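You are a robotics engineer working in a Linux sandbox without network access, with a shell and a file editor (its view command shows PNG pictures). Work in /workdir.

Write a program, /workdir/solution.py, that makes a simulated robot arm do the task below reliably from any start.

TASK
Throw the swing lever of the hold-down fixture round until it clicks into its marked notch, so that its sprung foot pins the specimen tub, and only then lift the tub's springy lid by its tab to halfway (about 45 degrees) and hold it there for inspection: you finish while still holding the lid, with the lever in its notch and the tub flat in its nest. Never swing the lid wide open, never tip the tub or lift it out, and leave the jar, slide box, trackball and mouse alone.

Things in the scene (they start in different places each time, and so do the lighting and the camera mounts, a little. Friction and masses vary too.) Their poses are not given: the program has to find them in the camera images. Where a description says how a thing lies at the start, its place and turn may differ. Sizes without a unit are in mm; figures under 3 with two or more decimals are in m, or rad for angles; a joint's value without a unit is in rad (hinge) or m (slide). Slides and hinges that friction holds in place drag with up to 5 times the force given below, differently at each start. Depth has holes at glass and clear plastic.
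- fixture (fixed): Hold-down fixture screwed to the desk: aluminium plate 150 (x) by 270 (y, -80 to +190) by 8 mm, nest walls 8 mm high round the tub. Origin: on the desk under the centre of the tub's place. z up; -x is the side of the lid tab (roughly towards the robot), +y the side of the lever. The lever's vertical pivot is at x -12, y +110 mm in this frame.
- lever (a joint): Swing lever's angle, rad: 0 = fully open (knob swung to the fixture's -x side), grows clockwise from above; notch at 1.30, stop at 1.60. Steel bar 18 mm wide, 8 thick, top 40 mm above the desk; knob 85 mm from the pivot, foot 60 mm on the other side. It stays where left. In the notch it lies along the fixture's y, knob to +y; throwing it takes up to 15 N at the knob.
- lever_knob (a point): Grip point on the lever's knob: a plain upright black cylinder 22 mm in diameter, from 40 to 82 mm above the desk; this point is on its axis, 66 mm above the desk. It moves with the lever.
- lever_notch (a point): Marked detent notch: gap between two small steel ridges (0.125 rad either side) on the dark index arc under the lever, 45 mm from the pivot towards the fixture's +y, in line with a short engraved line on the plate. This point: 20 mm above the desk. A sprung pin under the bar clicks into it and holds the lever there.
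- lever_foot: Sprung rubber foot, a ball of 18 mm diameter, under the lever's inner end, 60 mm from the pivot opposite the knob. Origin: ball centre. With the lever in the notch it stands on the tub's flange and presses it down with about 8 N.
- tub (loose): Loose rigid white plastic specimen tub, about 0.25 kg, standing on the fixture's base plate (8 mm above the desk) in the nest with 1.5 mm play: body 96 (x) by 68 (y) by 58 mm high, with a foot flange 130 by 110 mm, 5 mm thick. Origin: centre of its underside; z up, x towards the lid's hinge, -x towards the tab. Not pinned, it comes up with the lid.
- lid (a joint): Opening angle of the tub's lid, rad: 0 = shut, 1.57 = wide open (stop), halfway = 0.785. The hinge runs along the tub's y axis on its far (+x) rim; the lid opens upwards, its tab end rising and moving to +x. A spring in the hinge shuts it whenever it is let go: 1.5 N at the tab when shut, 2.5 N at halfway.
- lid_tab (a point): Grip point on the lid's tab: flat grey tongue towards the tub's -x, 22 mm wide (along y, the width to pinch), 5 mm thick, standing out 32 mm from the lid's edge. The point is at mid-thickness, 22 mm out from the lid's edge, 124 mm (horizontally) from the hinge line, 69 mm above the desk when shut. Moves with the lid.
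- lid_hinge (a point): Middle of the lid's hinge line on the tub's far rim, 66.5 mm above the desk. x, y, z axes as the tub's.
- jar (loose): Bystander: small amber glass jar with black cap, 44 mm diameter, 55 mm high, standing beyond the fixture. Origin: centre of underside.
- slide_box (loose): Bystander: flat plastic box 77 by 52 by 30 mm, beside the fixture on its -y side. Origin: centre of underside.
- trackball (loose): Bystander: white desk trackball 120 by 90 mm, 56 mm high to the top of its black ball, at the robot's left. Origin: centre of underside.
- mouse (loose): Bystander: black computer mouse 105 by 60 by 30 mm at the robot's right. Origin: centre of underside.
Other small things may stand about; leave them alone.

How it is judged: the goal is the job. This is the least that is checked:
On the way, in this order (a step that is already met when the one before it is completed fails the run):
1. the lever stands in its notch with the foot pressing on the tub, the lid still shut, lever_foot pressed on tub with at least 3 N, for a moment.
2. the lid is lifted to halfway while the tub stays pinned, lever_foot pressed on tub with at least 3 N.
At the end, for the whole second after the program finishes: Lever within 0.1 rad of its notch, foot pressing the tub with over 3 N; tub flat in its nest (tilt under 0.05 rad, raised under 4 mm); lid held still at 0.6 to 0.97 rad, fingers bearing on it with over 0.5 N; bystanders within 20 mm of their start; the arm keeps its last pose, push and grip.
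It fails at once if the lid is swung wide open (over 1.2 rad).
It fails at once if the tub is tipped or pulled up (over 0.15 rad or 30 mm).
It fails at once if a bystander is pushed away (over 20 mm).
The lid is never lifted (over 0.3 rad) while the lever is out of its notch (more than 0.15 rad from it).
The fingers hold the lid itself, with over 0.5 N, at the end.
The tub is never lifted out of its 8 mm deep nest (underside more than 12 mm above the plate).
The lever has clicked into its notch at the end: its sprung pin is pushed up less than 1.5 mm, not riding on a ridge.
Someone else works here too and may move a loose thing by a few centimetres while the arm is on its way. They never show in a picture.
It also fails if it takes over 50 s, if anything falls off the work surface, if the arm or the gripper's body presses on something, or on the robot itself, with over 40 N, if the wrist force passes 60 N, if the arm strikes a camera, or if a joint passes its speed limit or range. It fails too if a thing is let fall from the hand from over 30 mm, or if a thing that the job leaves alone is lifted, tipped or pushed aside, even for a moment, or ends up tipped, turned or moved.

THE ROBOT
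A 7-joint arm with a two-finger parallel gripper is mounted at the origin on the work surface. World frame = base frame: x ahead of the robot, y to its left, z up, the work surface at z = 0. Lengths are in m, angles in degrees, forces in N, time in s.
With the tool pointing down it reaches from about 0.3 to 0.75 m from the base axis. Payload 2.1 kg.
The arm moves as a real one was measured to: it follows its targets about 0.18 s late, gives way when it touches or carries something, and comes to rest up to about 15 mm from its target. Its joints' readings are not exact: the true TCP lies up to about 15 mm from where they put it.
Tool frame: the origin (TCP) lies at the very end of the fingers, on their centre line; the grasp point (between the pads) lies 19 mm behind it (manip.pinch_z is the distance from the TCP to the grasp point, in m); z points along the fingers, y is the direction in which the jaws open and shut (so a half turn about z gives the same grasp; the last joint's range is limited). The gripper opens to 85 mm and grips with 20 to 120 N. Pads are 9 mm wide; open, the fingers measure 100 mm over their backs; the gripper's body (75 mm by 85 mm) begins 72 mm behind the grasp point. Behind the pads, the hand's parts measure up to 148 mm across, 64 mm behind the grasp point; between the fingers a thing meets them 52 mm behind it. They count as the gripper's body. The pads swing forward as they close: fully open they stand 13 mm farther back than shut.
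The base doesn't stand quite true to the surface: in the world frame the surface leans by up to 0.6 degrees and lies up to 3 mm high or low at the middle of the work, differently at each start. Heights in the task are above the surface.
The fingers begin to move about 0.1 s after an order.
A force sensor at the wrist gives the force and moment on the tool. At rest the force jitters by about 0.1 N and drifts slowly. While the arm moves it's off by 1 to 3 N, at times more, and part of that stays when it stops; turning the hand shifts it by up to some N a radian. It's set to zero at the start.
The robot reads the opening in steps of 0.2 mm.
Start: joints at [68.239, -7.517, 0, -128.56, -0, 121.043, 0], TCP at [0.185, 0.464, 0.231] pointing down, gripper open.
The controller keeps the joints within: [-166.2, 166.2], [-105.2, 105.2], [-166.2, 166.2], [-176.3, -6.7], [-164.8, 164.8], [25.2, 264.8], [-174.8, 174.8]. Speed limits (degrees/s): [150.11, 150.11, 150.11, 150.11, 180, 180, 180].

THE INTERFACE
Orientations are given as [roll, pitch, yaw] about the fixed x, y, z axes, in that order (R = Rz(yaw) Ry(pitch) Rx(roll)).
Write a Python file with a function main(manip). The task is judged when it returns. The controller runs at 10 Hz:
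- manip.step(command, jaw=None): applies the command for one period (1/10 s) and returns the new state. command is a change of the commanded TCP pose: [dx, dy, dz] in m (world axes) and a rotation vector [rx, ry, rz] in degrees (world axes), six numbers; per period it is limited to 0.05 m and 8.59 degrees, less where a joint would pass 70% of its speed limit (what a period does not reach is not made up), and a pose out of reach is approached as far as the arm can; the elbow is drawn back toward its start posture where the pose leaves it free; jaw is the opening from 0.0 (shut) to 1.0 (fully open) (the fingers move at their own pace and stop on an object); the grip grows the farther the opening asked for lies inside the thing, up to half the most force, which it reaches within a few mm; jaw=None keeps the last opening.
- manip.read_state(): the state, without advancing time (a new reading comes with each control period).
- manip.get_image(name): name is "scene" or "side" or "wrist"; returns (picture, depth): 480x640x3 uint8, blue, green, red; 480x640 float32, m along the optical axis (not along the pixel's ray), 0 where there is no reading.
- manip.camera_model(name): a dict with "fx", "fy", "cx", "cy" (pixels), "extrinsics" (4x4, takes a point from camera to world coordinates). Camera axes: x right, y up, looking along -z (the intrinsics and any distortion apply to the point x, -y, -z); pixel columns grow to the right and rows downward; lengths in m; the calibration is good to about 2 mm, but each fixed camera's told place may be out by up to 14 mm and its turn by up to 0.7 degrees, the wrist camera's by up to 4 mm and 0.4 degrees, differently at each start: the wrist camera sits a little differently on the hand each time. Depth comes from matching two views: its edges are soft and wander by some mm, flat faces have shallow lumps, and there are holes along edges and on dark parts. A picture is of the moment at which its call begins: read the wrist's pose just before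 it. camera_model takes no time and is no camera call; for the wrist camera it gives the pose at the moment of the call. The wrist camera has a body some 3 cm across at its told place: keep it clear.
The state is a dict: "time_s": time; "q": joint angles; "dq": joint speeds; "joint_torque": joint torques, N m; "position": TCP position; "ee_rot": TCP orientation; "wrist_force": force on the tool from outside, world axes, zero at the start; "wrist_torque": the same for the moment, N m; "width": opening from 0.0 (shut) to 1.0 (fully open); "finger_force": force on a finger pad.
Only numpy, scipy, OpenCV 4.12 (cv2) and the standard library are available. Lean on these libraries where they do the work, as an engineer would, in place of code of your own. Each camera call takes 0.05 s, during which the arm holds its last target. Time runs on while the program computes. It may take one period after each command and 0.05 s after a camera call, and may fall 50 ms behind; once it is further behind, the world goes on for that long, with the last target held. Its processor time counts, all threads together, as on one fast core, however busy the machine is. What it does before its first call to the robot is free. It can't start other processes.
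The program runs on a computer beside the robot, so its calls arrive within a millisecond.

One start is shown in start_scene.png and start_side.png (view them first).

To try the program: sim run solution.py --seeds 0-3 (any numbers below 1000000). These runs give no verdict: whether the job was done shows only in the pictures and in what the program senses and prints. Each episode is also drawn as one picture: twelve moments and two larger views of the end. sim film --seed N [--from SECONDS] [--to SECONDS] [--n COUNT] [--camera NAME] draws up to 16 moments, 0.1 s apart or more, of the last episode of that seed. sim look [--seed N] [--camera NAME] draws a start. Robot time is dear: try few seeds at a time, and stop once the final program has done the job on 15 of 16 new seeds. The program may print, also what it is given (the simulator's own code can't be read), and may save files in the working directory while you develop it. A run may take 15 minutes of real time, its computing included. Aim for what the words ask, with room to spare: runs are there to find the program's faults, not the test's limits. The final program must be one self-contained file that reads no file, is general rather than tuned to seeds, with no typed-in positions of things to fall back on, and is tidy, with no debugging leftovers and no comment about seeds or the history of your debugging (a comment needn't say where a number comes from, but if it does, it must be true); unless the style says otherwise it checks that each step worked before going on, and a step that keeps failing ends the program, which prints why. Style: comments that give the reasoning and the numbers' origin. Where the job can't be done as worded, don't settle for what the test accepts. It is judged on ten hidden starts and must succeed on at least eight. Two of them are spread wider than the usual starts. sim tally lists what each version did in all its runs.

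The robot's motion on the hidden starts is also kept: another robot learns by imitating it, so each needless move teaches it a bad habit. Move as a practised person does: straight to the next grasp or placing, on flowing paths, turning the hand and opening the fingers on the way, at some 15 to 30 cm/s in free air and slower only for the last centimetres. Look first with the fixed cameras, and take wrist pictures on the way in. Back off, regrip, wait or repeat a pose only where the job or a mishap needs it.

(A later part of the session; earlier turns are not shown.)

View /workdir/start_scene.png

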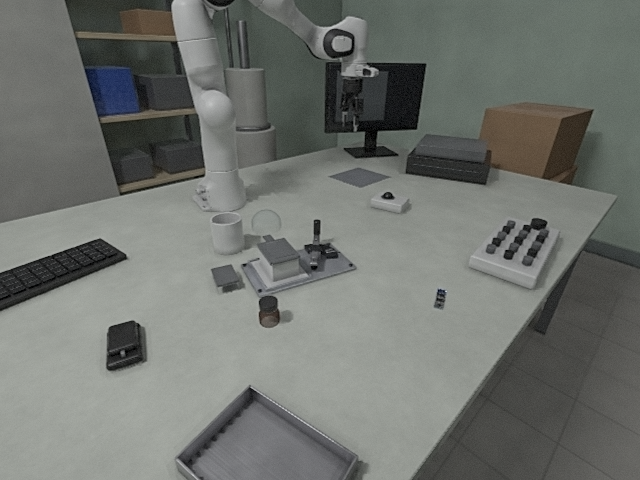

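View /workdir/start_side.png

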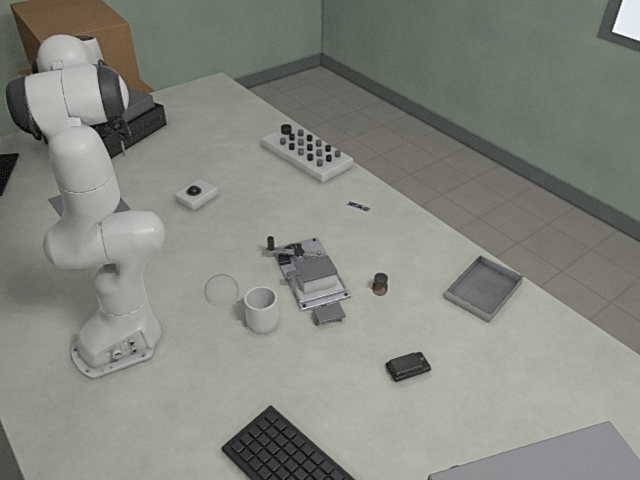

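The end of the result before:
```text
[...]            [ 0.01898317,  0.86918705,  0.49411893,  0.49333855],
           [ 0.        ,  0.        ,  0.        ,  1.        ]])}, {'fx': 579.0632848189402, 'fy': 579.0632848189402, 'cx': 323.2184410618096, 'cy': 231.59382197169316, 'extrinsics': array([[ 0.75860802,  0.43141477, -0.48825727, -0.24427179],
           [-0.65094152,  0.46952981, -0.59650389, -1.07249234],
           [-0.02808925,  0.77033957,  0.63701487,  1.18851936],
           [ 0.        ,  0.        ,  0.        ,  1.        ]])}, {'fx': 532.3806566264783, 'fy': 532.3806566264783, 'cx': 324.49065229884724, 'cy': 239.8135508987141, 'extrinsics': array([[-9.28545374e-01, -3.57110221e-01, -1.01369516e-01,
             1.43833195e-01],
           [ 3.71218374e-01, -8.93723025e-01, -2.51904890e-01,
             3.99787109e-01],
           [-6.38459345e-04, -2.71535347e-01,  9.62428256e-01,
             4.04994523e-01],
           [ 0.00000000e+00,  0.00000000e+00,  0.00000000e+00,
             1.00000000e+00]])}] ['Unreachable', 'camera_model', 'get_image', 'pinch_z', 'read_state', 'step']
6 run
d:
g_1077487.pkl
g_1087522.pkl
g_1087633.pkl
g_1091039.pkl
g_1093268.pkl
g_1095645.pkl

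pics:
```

```bash
cd /workdir; cat > v.py <<'E'
import numpy as np,pickle,cv2,glob
def cloud(c,d):
    v,u=np.mgrid[:480,:640]
    P=np.stack([(u-c['cx'])/c['fx']*d,-(v-c['cy'])/c['fy']*d,-d],-1)
    E=c['extrinsics'];return P@E[:3,:3].T+E[:3,3]
def proj(c,p):
    E=c['extrinsics'];q=(np.array(p)-E[:3,3])@E[:3,:3]
    return np.stack([c['cx']+c['fx']*q[...,0]/-q[...,2],c['cy']-c['fy']*q[...,1]/-q[...,2]],-1)
if __name__=='__main__':
  rows=[]
  for f in ['1077487','1087522','1093268','1091039','1095645','1087633']:
    o=pickle.load(open(f'd/g_{f}.pkl','rb'));r=[]
    for n in('scene','side'):
        c,im,d=o[n];P=cloud(c,d);u,v=proj(c,[.5,-.07,0.03]).astype(int)
        z=cv2.applyColorMap(np.clip((P[...,2]+.02)/.12*255,0,255).astype('u1'),cv2.COLORMAP_TURBO);z[d==0]=0
        for a in(im,z): r.append(cv2.resize(a[v-70:v+70,u-110:u+110],None,fx=2,fy=2,interpolation=cv2.INTER_CUBIC))
    rows.append(np.hstack(r))
  cv2.imwrite('pics/a.png',np.vstack(rows))
E
python3 v.py
```

View /workdir/pics/a.png

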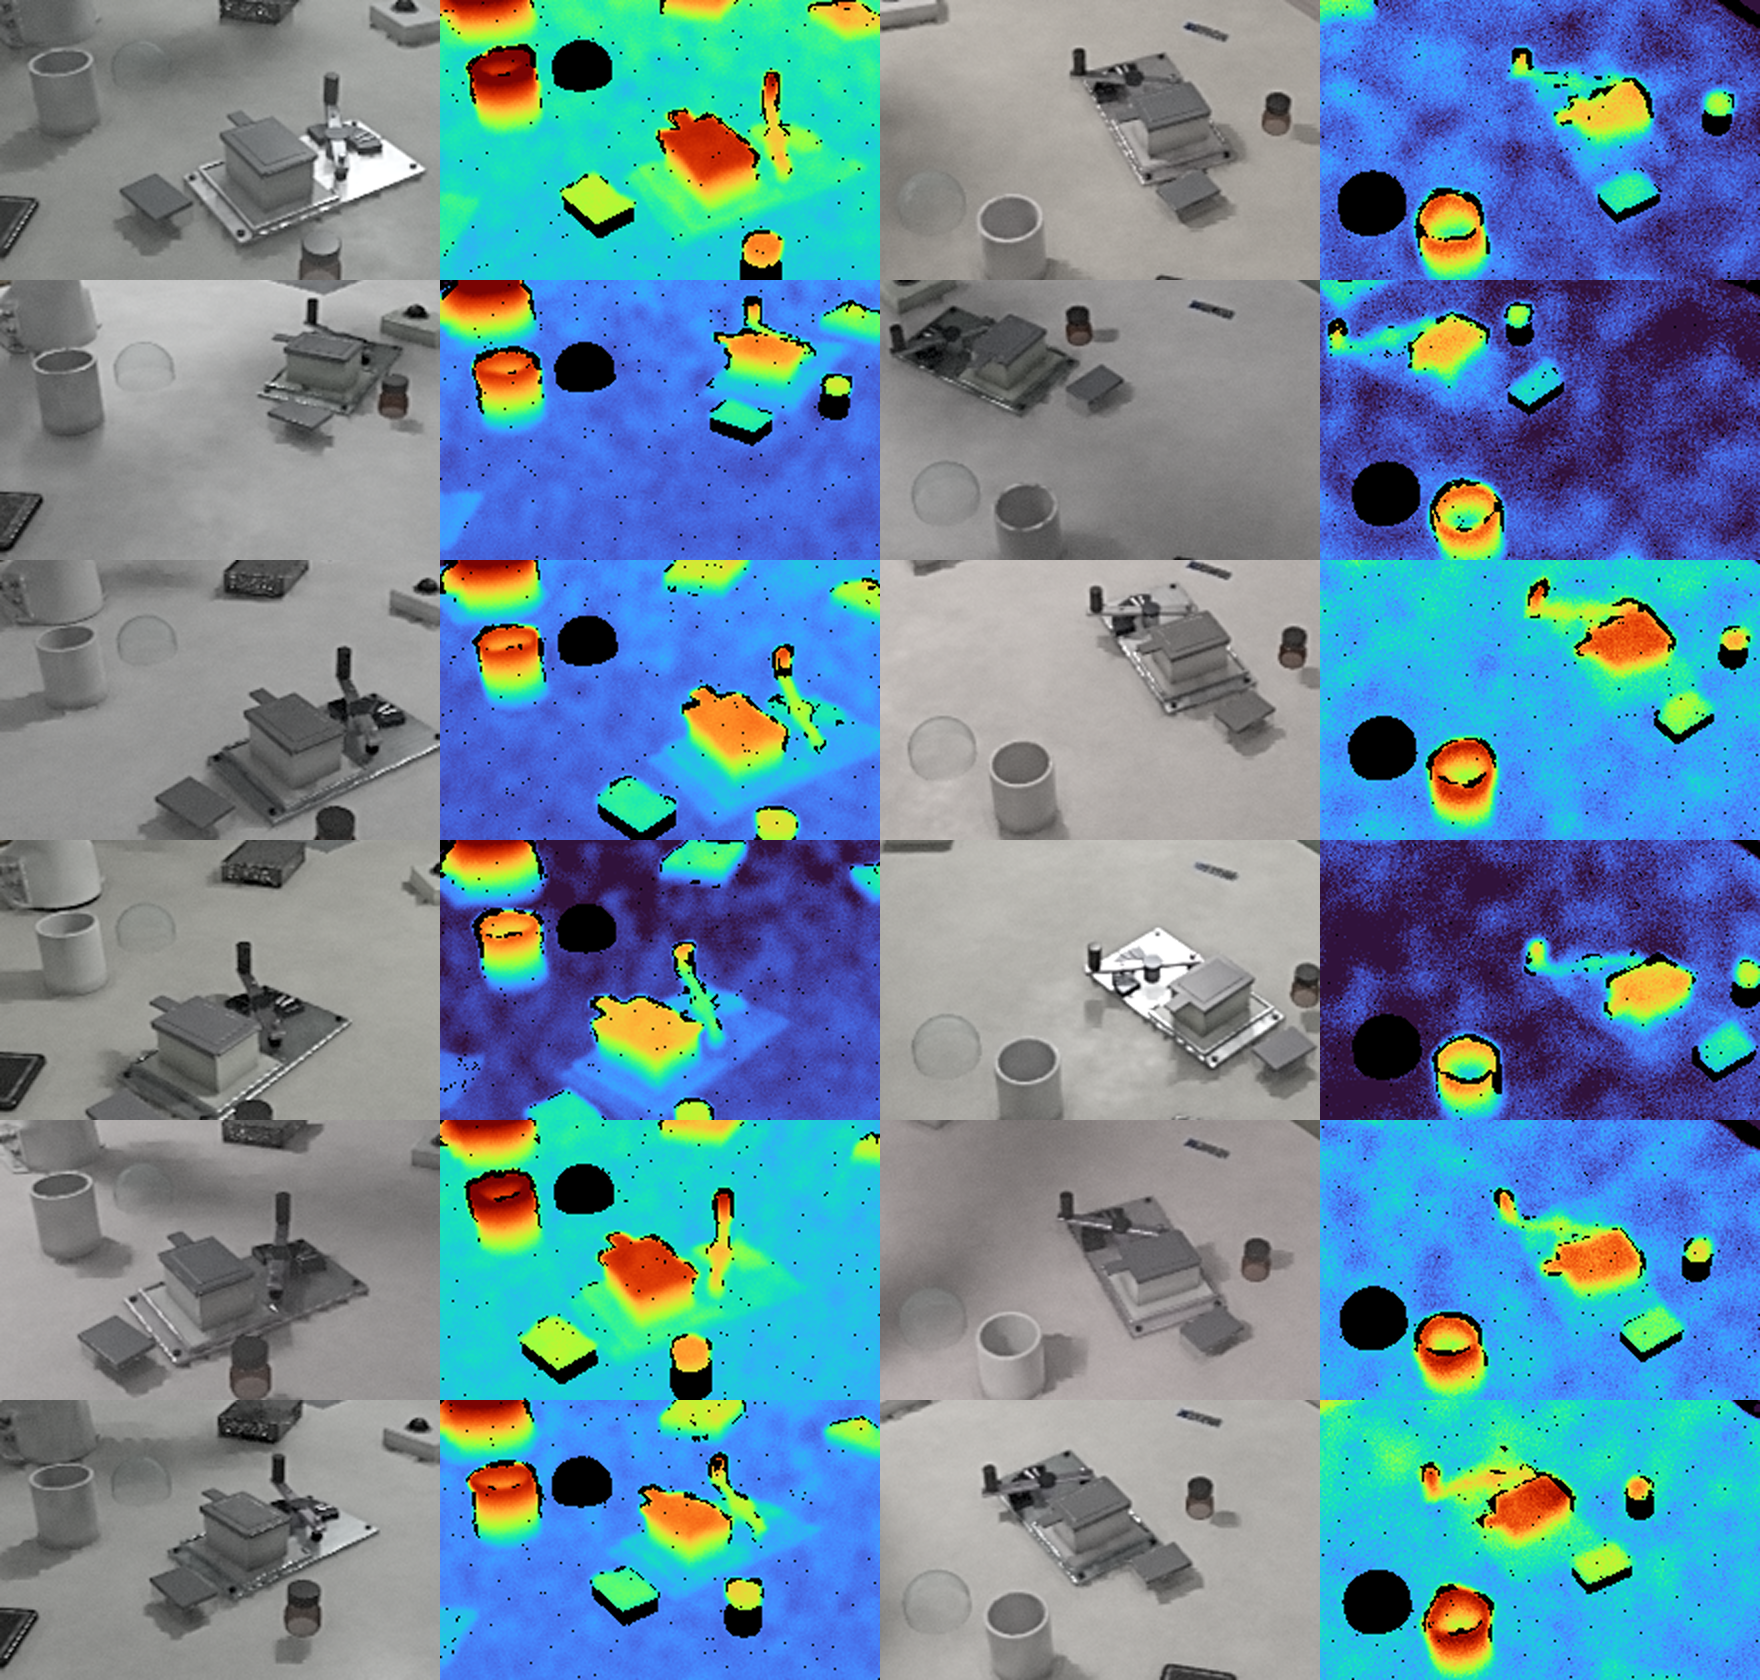

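```bash
cd /workdir; cat > co.py <<'E'
import numpy as np,cv2
from scipy.spatial.transform import Rotation as Rot
def cloud(c,d,step=1):
    v,u=np.mgrid[:480:step,:640:step];d=d[::step,::step];ok=d>0;u,v,d=u[ok],v[ok],d[ok]
    P=np.stack([(u-c['cx'])/c['fx']*d,-(v-c['cy'])/c['fy']*d,-d],-1)
    E=np.asarray(c['extrinsics']);return P@E[:3,:3].T+E[:3,3]
def plane(P):
    Q=P[np.abs(P[:,2])<.045];Q=Q[::max(1,len(Q)//3000)]
    A=np.c_[Q[:,:2],np.ones(len(Q))];k=np.array([0,0,np.median(Q[:,2])])
    for t in(.015,.008,.005,.004):
        m=np.abs(Q[:,2]-A@k)<t;k=np.linalg.lstsq(A[m],Q[m,2],rcond=None)[0]
    return k
LO=np.array([.15,-.55]);N=(160,220);C=.005
def hmap(c,d):
    P=cloud(c,d);ij=np.floor((P[:,:2]-LO)/C).astype(int);m=((ij>=0)&(ij<N)).all(1)&(P[:,2]<.2);P=P[m];ij=ij[m]
    k=plane(P);h=P[:,2]-P[:,:2]@k[:2]-k[2]
    H=np.full(N,-1,'f4');o=np.argsort(h);H[ij[o,0],ij[o,1]]=h[o];return H
def coarse(Hs):
    ev=sum((H>-.5)*np.where(np.abs(H-.071)<.013,1,0) for H in Hs).astype('f4')
    low=sum((H>-.5)*(H<.03) for H in Hs).astype('f4')
    hi=sum(H>.088 for H in Hs).astype('f4')
    mid=sum((H>.025)&(H<.095) for H in Hs).astype('f4')
    g=np.mgrid[-36:37,-36:37]*C;best=[]
    for yaw in np.radians(np.arange(-90,91,6)):
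        x=np.cos(yaw)*g[0]+np.sin(yaw)*g[1];y=-np.sin(yaw)*g[0]+np.cos(yaw)*g[1]
        lid=((abs(x)<.05)&(abs(y)<.036))|((abs(x+.066)<.016)&(abs(y)<.011))
        ring=(abs(x)<.085)&(abs(y)<.07)&~lid
        bar=(np.hypot(x+.012,y-.11)<.03)
        f=lambda a,k:cv2.filter2D(a,-1,k.astype('f4'),borderType=cv2.BORDER_CONSTANT)
        s=(f(ev-low-hi,lid)-f(ev+hi,ring)+.5*f(mid,bar))/lid.sum()/len(Hs)
        i=np.unravel_index(s.argmax(),s.shape);best.append((s[i],*(LO+(np.array(i)+.5)*C),yaw))
    return max(best)
if __name__=='__main__':
  import pickle,time
  r=[]
  for f in ['1077487','1087522','1093268','1091039','1095645','1087633']:
    o=pickle.load(open(f'd/g_{f}.pkl','rb'));t=time.process_time()
    Hs=[hmap(o[n][0],o[n][2]) for n in('scene','side')];b=coarse(Hs);print(np.round(b,3),np.degrees(b[3]),time.process_time()-t)
    r.append(np.vstack([cv2.applyColorMap(np.clip((H+.02)/.12*255,0,255).astype('u1'),cv2.COLORMAP_TURBO) for H in Hs]))
  cv2.imwrite('pics/a.png',cv2.resize(np.vstack([np.hstack(r[:3]),np.hstack(r[3:])]),None,fx=2.5,fy=2.5,interpolation=0))
E
python3 co.py
sed '/^if __name__/,$d' co.py > sv.py; cat >> sv.py <<'E'
import pickle
def main(m):
    s=m.read_state()
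    b=coarse([hmap(m.camera_model(n),m.get_image(n)[1]) for n in('scene','side')]);print(b)
    F=Rot.from_euler('z',b[3]);o=np.array([b[1],b[2],0])
    p=s['position'].copy();R=Rot.from_euler('xyz',s['ee_rot'],degrees=True);log=[];pics=[]
    D=Rot.from_euler('x',np.pi)
    for loc,yaw,tilt,n,jaw in[((-.06,.13,.2),0,0,22,1),((-.09,.135,.12),0,0,8,.6),((-.012,.195,.12),0,0,8,.26),((-.07,.06,.15),0,-15,10,.6),((-.09,0,.11),0,-25,8,.6)]:
        p1=o+F.apply(loc);R1=F*Rot.from_euler('yz',[tilt,yaw],degrees=True)*D;rv=(R1*R.inv()).as_rotvec(degrees=True)
        u=np.linspace(0,1,n+1);u=u*u*(3-2*u)
        for i,du in enumerate(list(np.diff(u))+[0]*8):
            s=m.step(np.r_[(p1-p)*du,rv*du],jaw=jaw);log.append((p+(p1-p)*u[min(i+1,n)],s))
            if i in(n-4,n+7):pics.append((s,m.camera_model('wrist'))+tuple(m.get_image('wrist')))
        p,R=p1,R1;print(s['time_s'],np.round((s['position']-p)*1e3,1),(Rot.from_euler('xyz',s['ee_rot'],degrees=True)*R.inv()).as_rotvec(degrees=True).round(2),s['wrist_force'].round(1))
    pickle.dump((b,log,pics),open('d/s_%d.pkl'%(m.camera_model('scene')['extrinsics'][0][3]*1e6),'wb'))
E
sim run sv.py --seeds 0-2
```

View /workdir/pics/a.png

```text
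[ 0.77   0.612 -0.098 -0.314] -18.0 0.8128573300000002
[0.626 0.498 0.152 0.209] 12.000000000000002 0.5796343399999999
[ 0.667  0.653 -0.088 -0.314] -18.0 0.5798805360000001
[ 0.736  0.598 -0.188  0.   ] 0.0 0.56158113
[ 0.792  0.558 -0.148 -0.314] -18.0 0.5750415700000002
[ 0.735  0.518 -0.038 -0.105] -6.000000000000001 0.5596895100000001
seed 0: ran (11.66 s, 0.16 s of it while the program computed)
  peaks (forces smoothed over 0.04 s; joint_speed as a share of its limit): {'wrist_N': 1.24, 'joint_speed': 0.36}
  printed:
    (np.float64(0.770096463022508), np.float64(0.6125), np.float64(-0.09750000000000003), np.float64(-0.3141592653589793))
    3.3083 [-2.9 -1.  -1.4] [-0.09 -0.58  0.99] [ 0.9 -1.1 -0.2]
    5.0083 [1.5 1.4 0.4] [0.39 0.61 0.65] [ 0.7 -1.  -0.2]
    6.7083 [-4.4  1.7  0.6] [ 0.71 -0.44  0.62] [ 0.5 -0.8 -0.1]
    8.6083 [ 4.7  1.7 -2.8] [0.44 0.95 0.18] [ 0.6 -1.   0.3]
    10.3083 [ 5.3 -1.5 -5.3] [-0.28  0.96  0.28] [ 0.6 -1.   0.2]
seed 1: ran (11.64 s, 0.14 s of it while the program computed)
  peaks (forces smoothed over 0.04 s; joint_speed as a share of its limit): {'wrist_N': 1.26, 'joint_speed': 0.31}
  printed:
    (np.float64(0.6261829652996845), np.float64(0.49750000000000005), np.float64(0.15249999999999997), np.float64(0.20943951023931956))
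    3.2917 [-5.9 -2.5  0.6] [0.37 0.57 0.77] [-0.3  0.4 -0.2]
    4.9917 [ 2.3 -1.4  1.8] [-0.57  0.3   0.97] [-0.6 -0.1 -0. ]
    6.6917 [ 0.  -5.9  0. ] [-0.3  -1.01  1.16] [-0.6  0.   0.2]
    8.5917 [ 2.9  3.7 -2.7] [-0.01  1.09 -1.44] [-0.6  0.2 -0.2]
    10.2917 [ 3.1 -0.1 -3.9] [-0.41  0.98  0.35] [-0.4 -0.1 -0.3]
seed 2: ran (11.65 s, 0.15 s of it while the program computed)
  peaks (forces smoothed over 0.04 s; joint_speed as a share of its limit): {'wrist_N': 1.29, 'joint_speed': 0.4}
  printed:
    (np.float64(0.6672025723472669), np.float64(0.6525000000000001), np.float64(-0.08750000000000002), np.float64(-0.3141592653589793))
    3.3 [-3.   0.6 -1.6] [ 0.35 -0.5   0.82] [-0.  -0.6  0.1]
    5.0 [ 1.8  2.2 -0.3] [0.59 0.62 0.55] [-0.1 -0.1 -0.1]
    6.7 [-4.7  1.4  0.9] [ 0.62 -0.36  0.65] [-0.2 -0.3 -0.2]
    8.6 [ 4.8  1.7 -2.7] [ 0.41  0.88 -0.03] [-0.1 -0.3 -0.1]
    10.3 [ 5.8 -0.8 -4.8] [-0.34  0.88  0.28] [-0.1 -0.3 -0.3]
seed 0 drawn, picture: /workdir/pics/film_9_0.png
seed 1 drawn, picture: /workdir/pics/film_9_1.png
seed 2 drawn, picture: /workdir/pics/film_9_2.png
3 run
```

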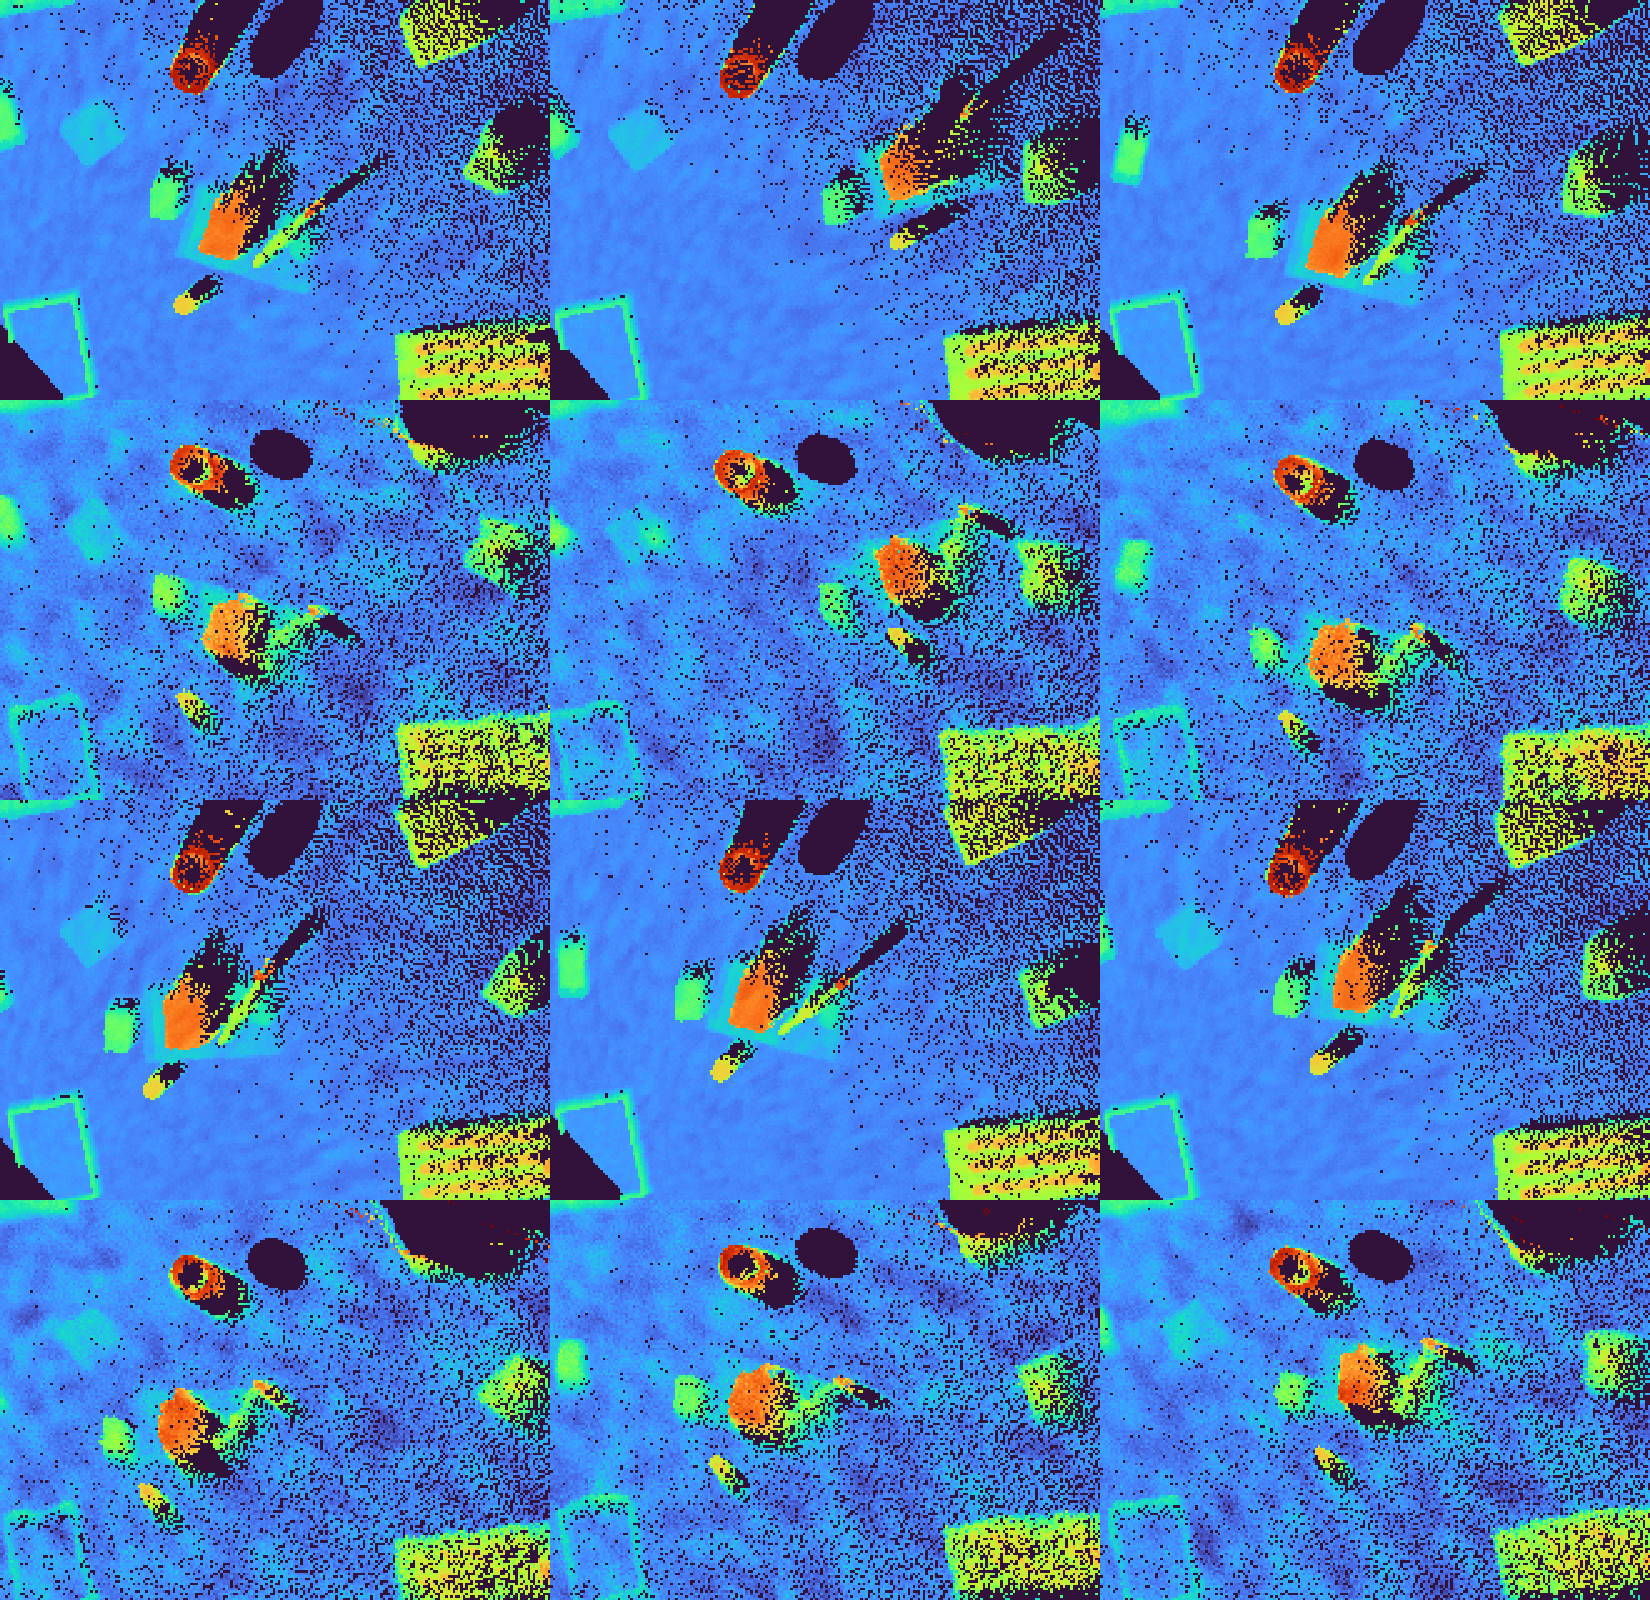

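```bash
cd /workdir; cat > v2.py <<'E'
from v import *
import sys
b,log,pics=pickle.load(open('d/s_1077487.pkl','rb'));rows=[]
for i in(0,1,3,5,7,9):
    s,c,im,d=pics[i];P=cloud(c,d)
    z=cv2.applyColorMap(np.clip((P[...,2]+.02)/.12*255,0,255).astype('u1'),cv2.COLORMAP_TURBO);z[d==0]=0
    rows.append(np.vstack([im,z]))
cv2.imwrite('pics/a.png',np.vstack([np.hstack(rows[:3]),np.hstack(rows[3:])]))
E
python3 v2.py
```

View /workdir/pics/a.png

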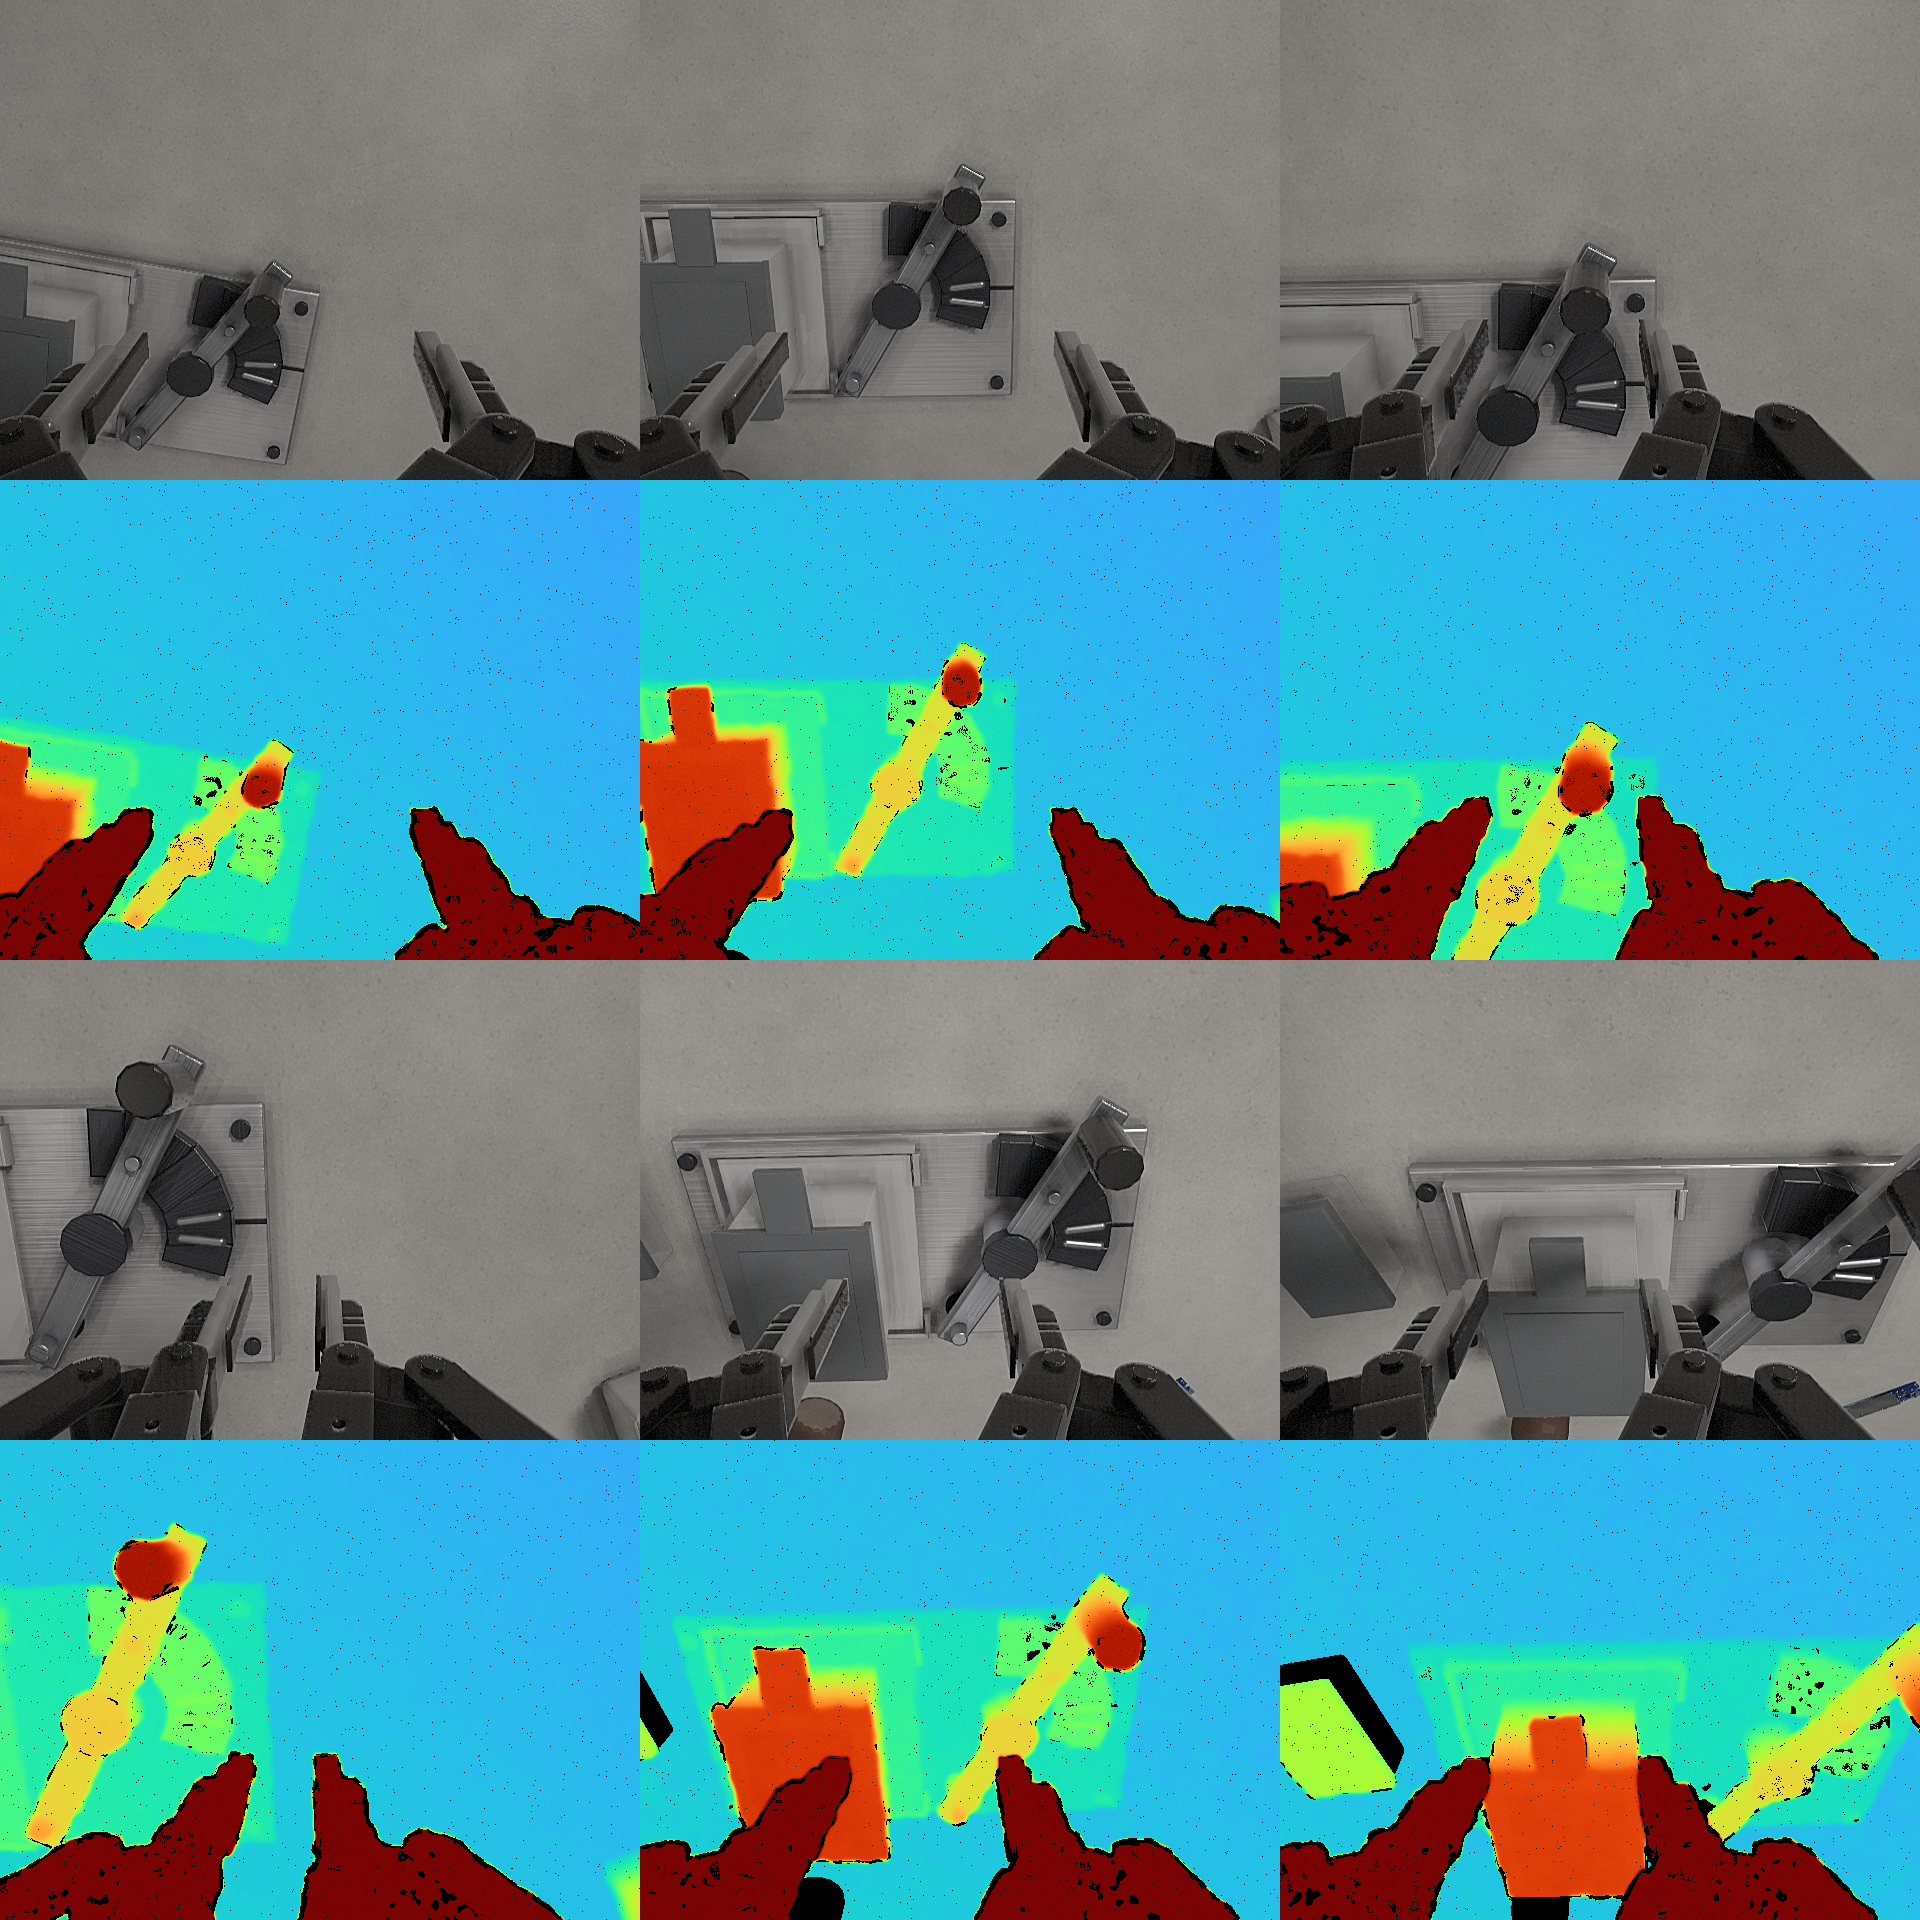

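```bash
cd /workdir; cat > v3.py <<'E'
from v import *
import co
from scipy.spatial.transform import Rotation as Rot
np.set_printoptions(suppress=True,precision=1)
for f in sorted(glob.glob('d/g_*')):
    o=pickle.load(open(f,'rb'));c,im,d=o['wrist'];s=o['st']
    T=(co.cloud(c,d)-s['position'])@Rot.from_euler('xyz',s['ee_rot'],degrees=True).as_matrix()*1e3
    T=T[(T[:,2]<10)&(T[:,2]>-60)]
    out=[]
    for sg in(-1,1):
        Q=T[(T[:,1]*sg>30)&(T[:,1]*sg<60)];zt=np.percentile(Q[:,2],99.5);Q=Q[(Q[:,2]>zt-20)&(Q[:,2]<zt-4)]
        out+=[zt,*np.percentile(Q[:,0],[5,25,50,95]),*np.percentile(Q[:,1],[5,50,95])]
    print(np.array(out))
A=np.zeros((700,1800,3),'u1')
for x,y,z in T:
    cv2.circle(A,(int(y*8+600),int(z*8+560)),1,(255,255,255));cv2.circle(A,(int(x*8+(1350 if y<0 else 1650)),int(z*8+560)),1,(0,255,255))
rows=[]
for f in sorted(glob.glob('d/s_*')):
  b,log,pics=pickle.load(open(f,'rb'))
  for i,(s,c,im,d) in enumerate(pics):
    P=co.cloud(c,d);F=Rot.from_euler('z',b[3]);L=F.inv().apply(P-[b[1],b[2],0]);k=co.plane(P[(abs(L[:,0])>.1)|(L[:,1]>.22)]);h=P[:,2]-P[:,:2]@k[:2]-k[2]
    print(i,np.degrees(k[:2]),np.array([k@[b[1],b[2],1]]+[np.median(h[abs(h-a)<.004]) for a in(.008,.04,.0715,.082)])*1e3)
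    if i==7:
      r=[]
      for hh in(.008,.04,.0715):
        g=np.mgrid[-220:180,-200:400]*.0005;W=F.apply(np.c_[g[0].ravel(),g[1].ravel(),0*g[0].ravel()])+[b[1],b[2],0];W[:,2]=W[:,:2]@k[:2]+k[2]+hh
        uv=proj(c,W).reshape(400,600,2).astype('f4');r.append(cv2.remap(im,uv,None,1))
      rows.append(np.hstack(r))
cv2.imwrite('pics/a.png',np.vstack(rows+[A]))
E
python3 v3.py 2>/dev/null
```

View /workdir/pics/a.png

```text
[  4.5   1.    4.4   6.2  32.5 -53.  -47.8 -44.3  -1.2  -1.8  -0.5   2.3
  14.2  42.4  45.3  53.5]
[  2.3  -0.6   2.3   5.7  34.9 -51.5 -42.8 -40.2  -2.9  -1.8  -0.9   1.4
  14.4  45.7  47.9  55. ]
[  5.   -5.1  -3.2   0.6  25.3 -55.  -48.2 -44.1   0.9  -6.8  -5.8  -3.4
  17.7  42.2  44.5  53.5]
[  3.   -2.1   0.4   3.5  36.7 -55.3 -46.1 -43.3   2.   -2.4  -0.3   2.7
  19.3  44.4  48.4  55.7]
[  3.    0.7   2.9   6.9  41.2 -55.8 -46.9 -43.3   0.   -0.8   0.8   3.6
  24.6  42.6  45.4  56.8]
[  2.7  -4.2  -3.3  -0.2  20.1 -52.8 -45.2 -42.2  -2.8  -4.5  -3.9  -2.3
   7.6  43.3  45.1  52.8]
0 [ 0.6 -0.8] [14.   8.2 40.5 71.1 81.7]
1 [ 0.5 -0.9] [13.4  8.2 40.4 71.1 81.9]
2 [ 0.5 -1. ] [13.5  8.2 40.5 71.1 81.6]
3 [ 0.5 -0.9] [13.4  8.3 40.5 70.4 81.8]
4 [ 0.5 -0.9] [13.8  8.2 40.1 70.3 81.8]
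5 [ 0.6 -1. ] [14.5  8.2 40.4 71.8 81.9]
6 [ 0.5 -0.9] [13.5  8.1 40.4 70.9 81.8]
7 [ 0.4 -0.7] [12.3  8.2 40.3 70.9 81.7]
8 [ 0.4 -0.6] [11.8  8.2 40.4 71.1 81.7]
9 [ 0.4 -0.4] [10.9  8.1 39.9 71.1 81.2]
0 [ 0.5 -0.5] [10.2  8.2 40.2 71.  81.5]
1 [ 0.5 -0.6] [ 9.7  8.3 40.  71.  81.6]
2 [ 0.5 -0.5] [ 9.7  8.2 40.  71.1 81.6]
3 [ 0.4 -0.5] [ 9.6  8.1 40.2 70.6 81.6]
4 [ 0.5 -0.5] [ 9.8  8.1 39.6 70.7 81.6]
5 [ 0.6 -0.5] [10.2  8.2 40.  71.7 81.7]
6 [ 0.5 -0.5] [ 9.5  8.1 39.9 70.9 81.6]
7 [ 0.3 -0.4] [ 8.9  8.1 40.2 70.9 81.5]
8 [ 0.2 -0.3] [ 8.5  8.1 40.3 71.  81.6]
9 [ 0.1 -0.2] [ 7.9  8.1 40.  71.  80.8]
0 [ 0.7 -0.3] [ 6.7  8.2 40.6 71.4 81.9]
1 [ 0.7 -0.5] [ 6.7  8.2 40.3 71.3 82.1]
2 [ 0.7 -0.4] [ 6.7  8.2 40.5 71.3 82.1]
3 [ 0.7 -0.4] [ 6.7  8.2 40.6 70.7 81.9]
4 [ 0.7 -0.4] [ 6.9  8.3 40.6 70.5 82. ]
5 [ 0.8 -0.6] [ 7.6  8.1 40.1 71.7 82. ]
6 [ 0.8 -0.4] [ 6.9  8.2 40.5 71.1 82.1]
7 [ 0.7 -0.1] [ 6.3  8.2 40.4 71.2 82. ]
8 [ 0.7 -0. ] [ 6.2  8.2 40.5 71.2 81.8]
9 [0.7 0.1] [ 6.   8.1 40.2 71.2 81.9]
```

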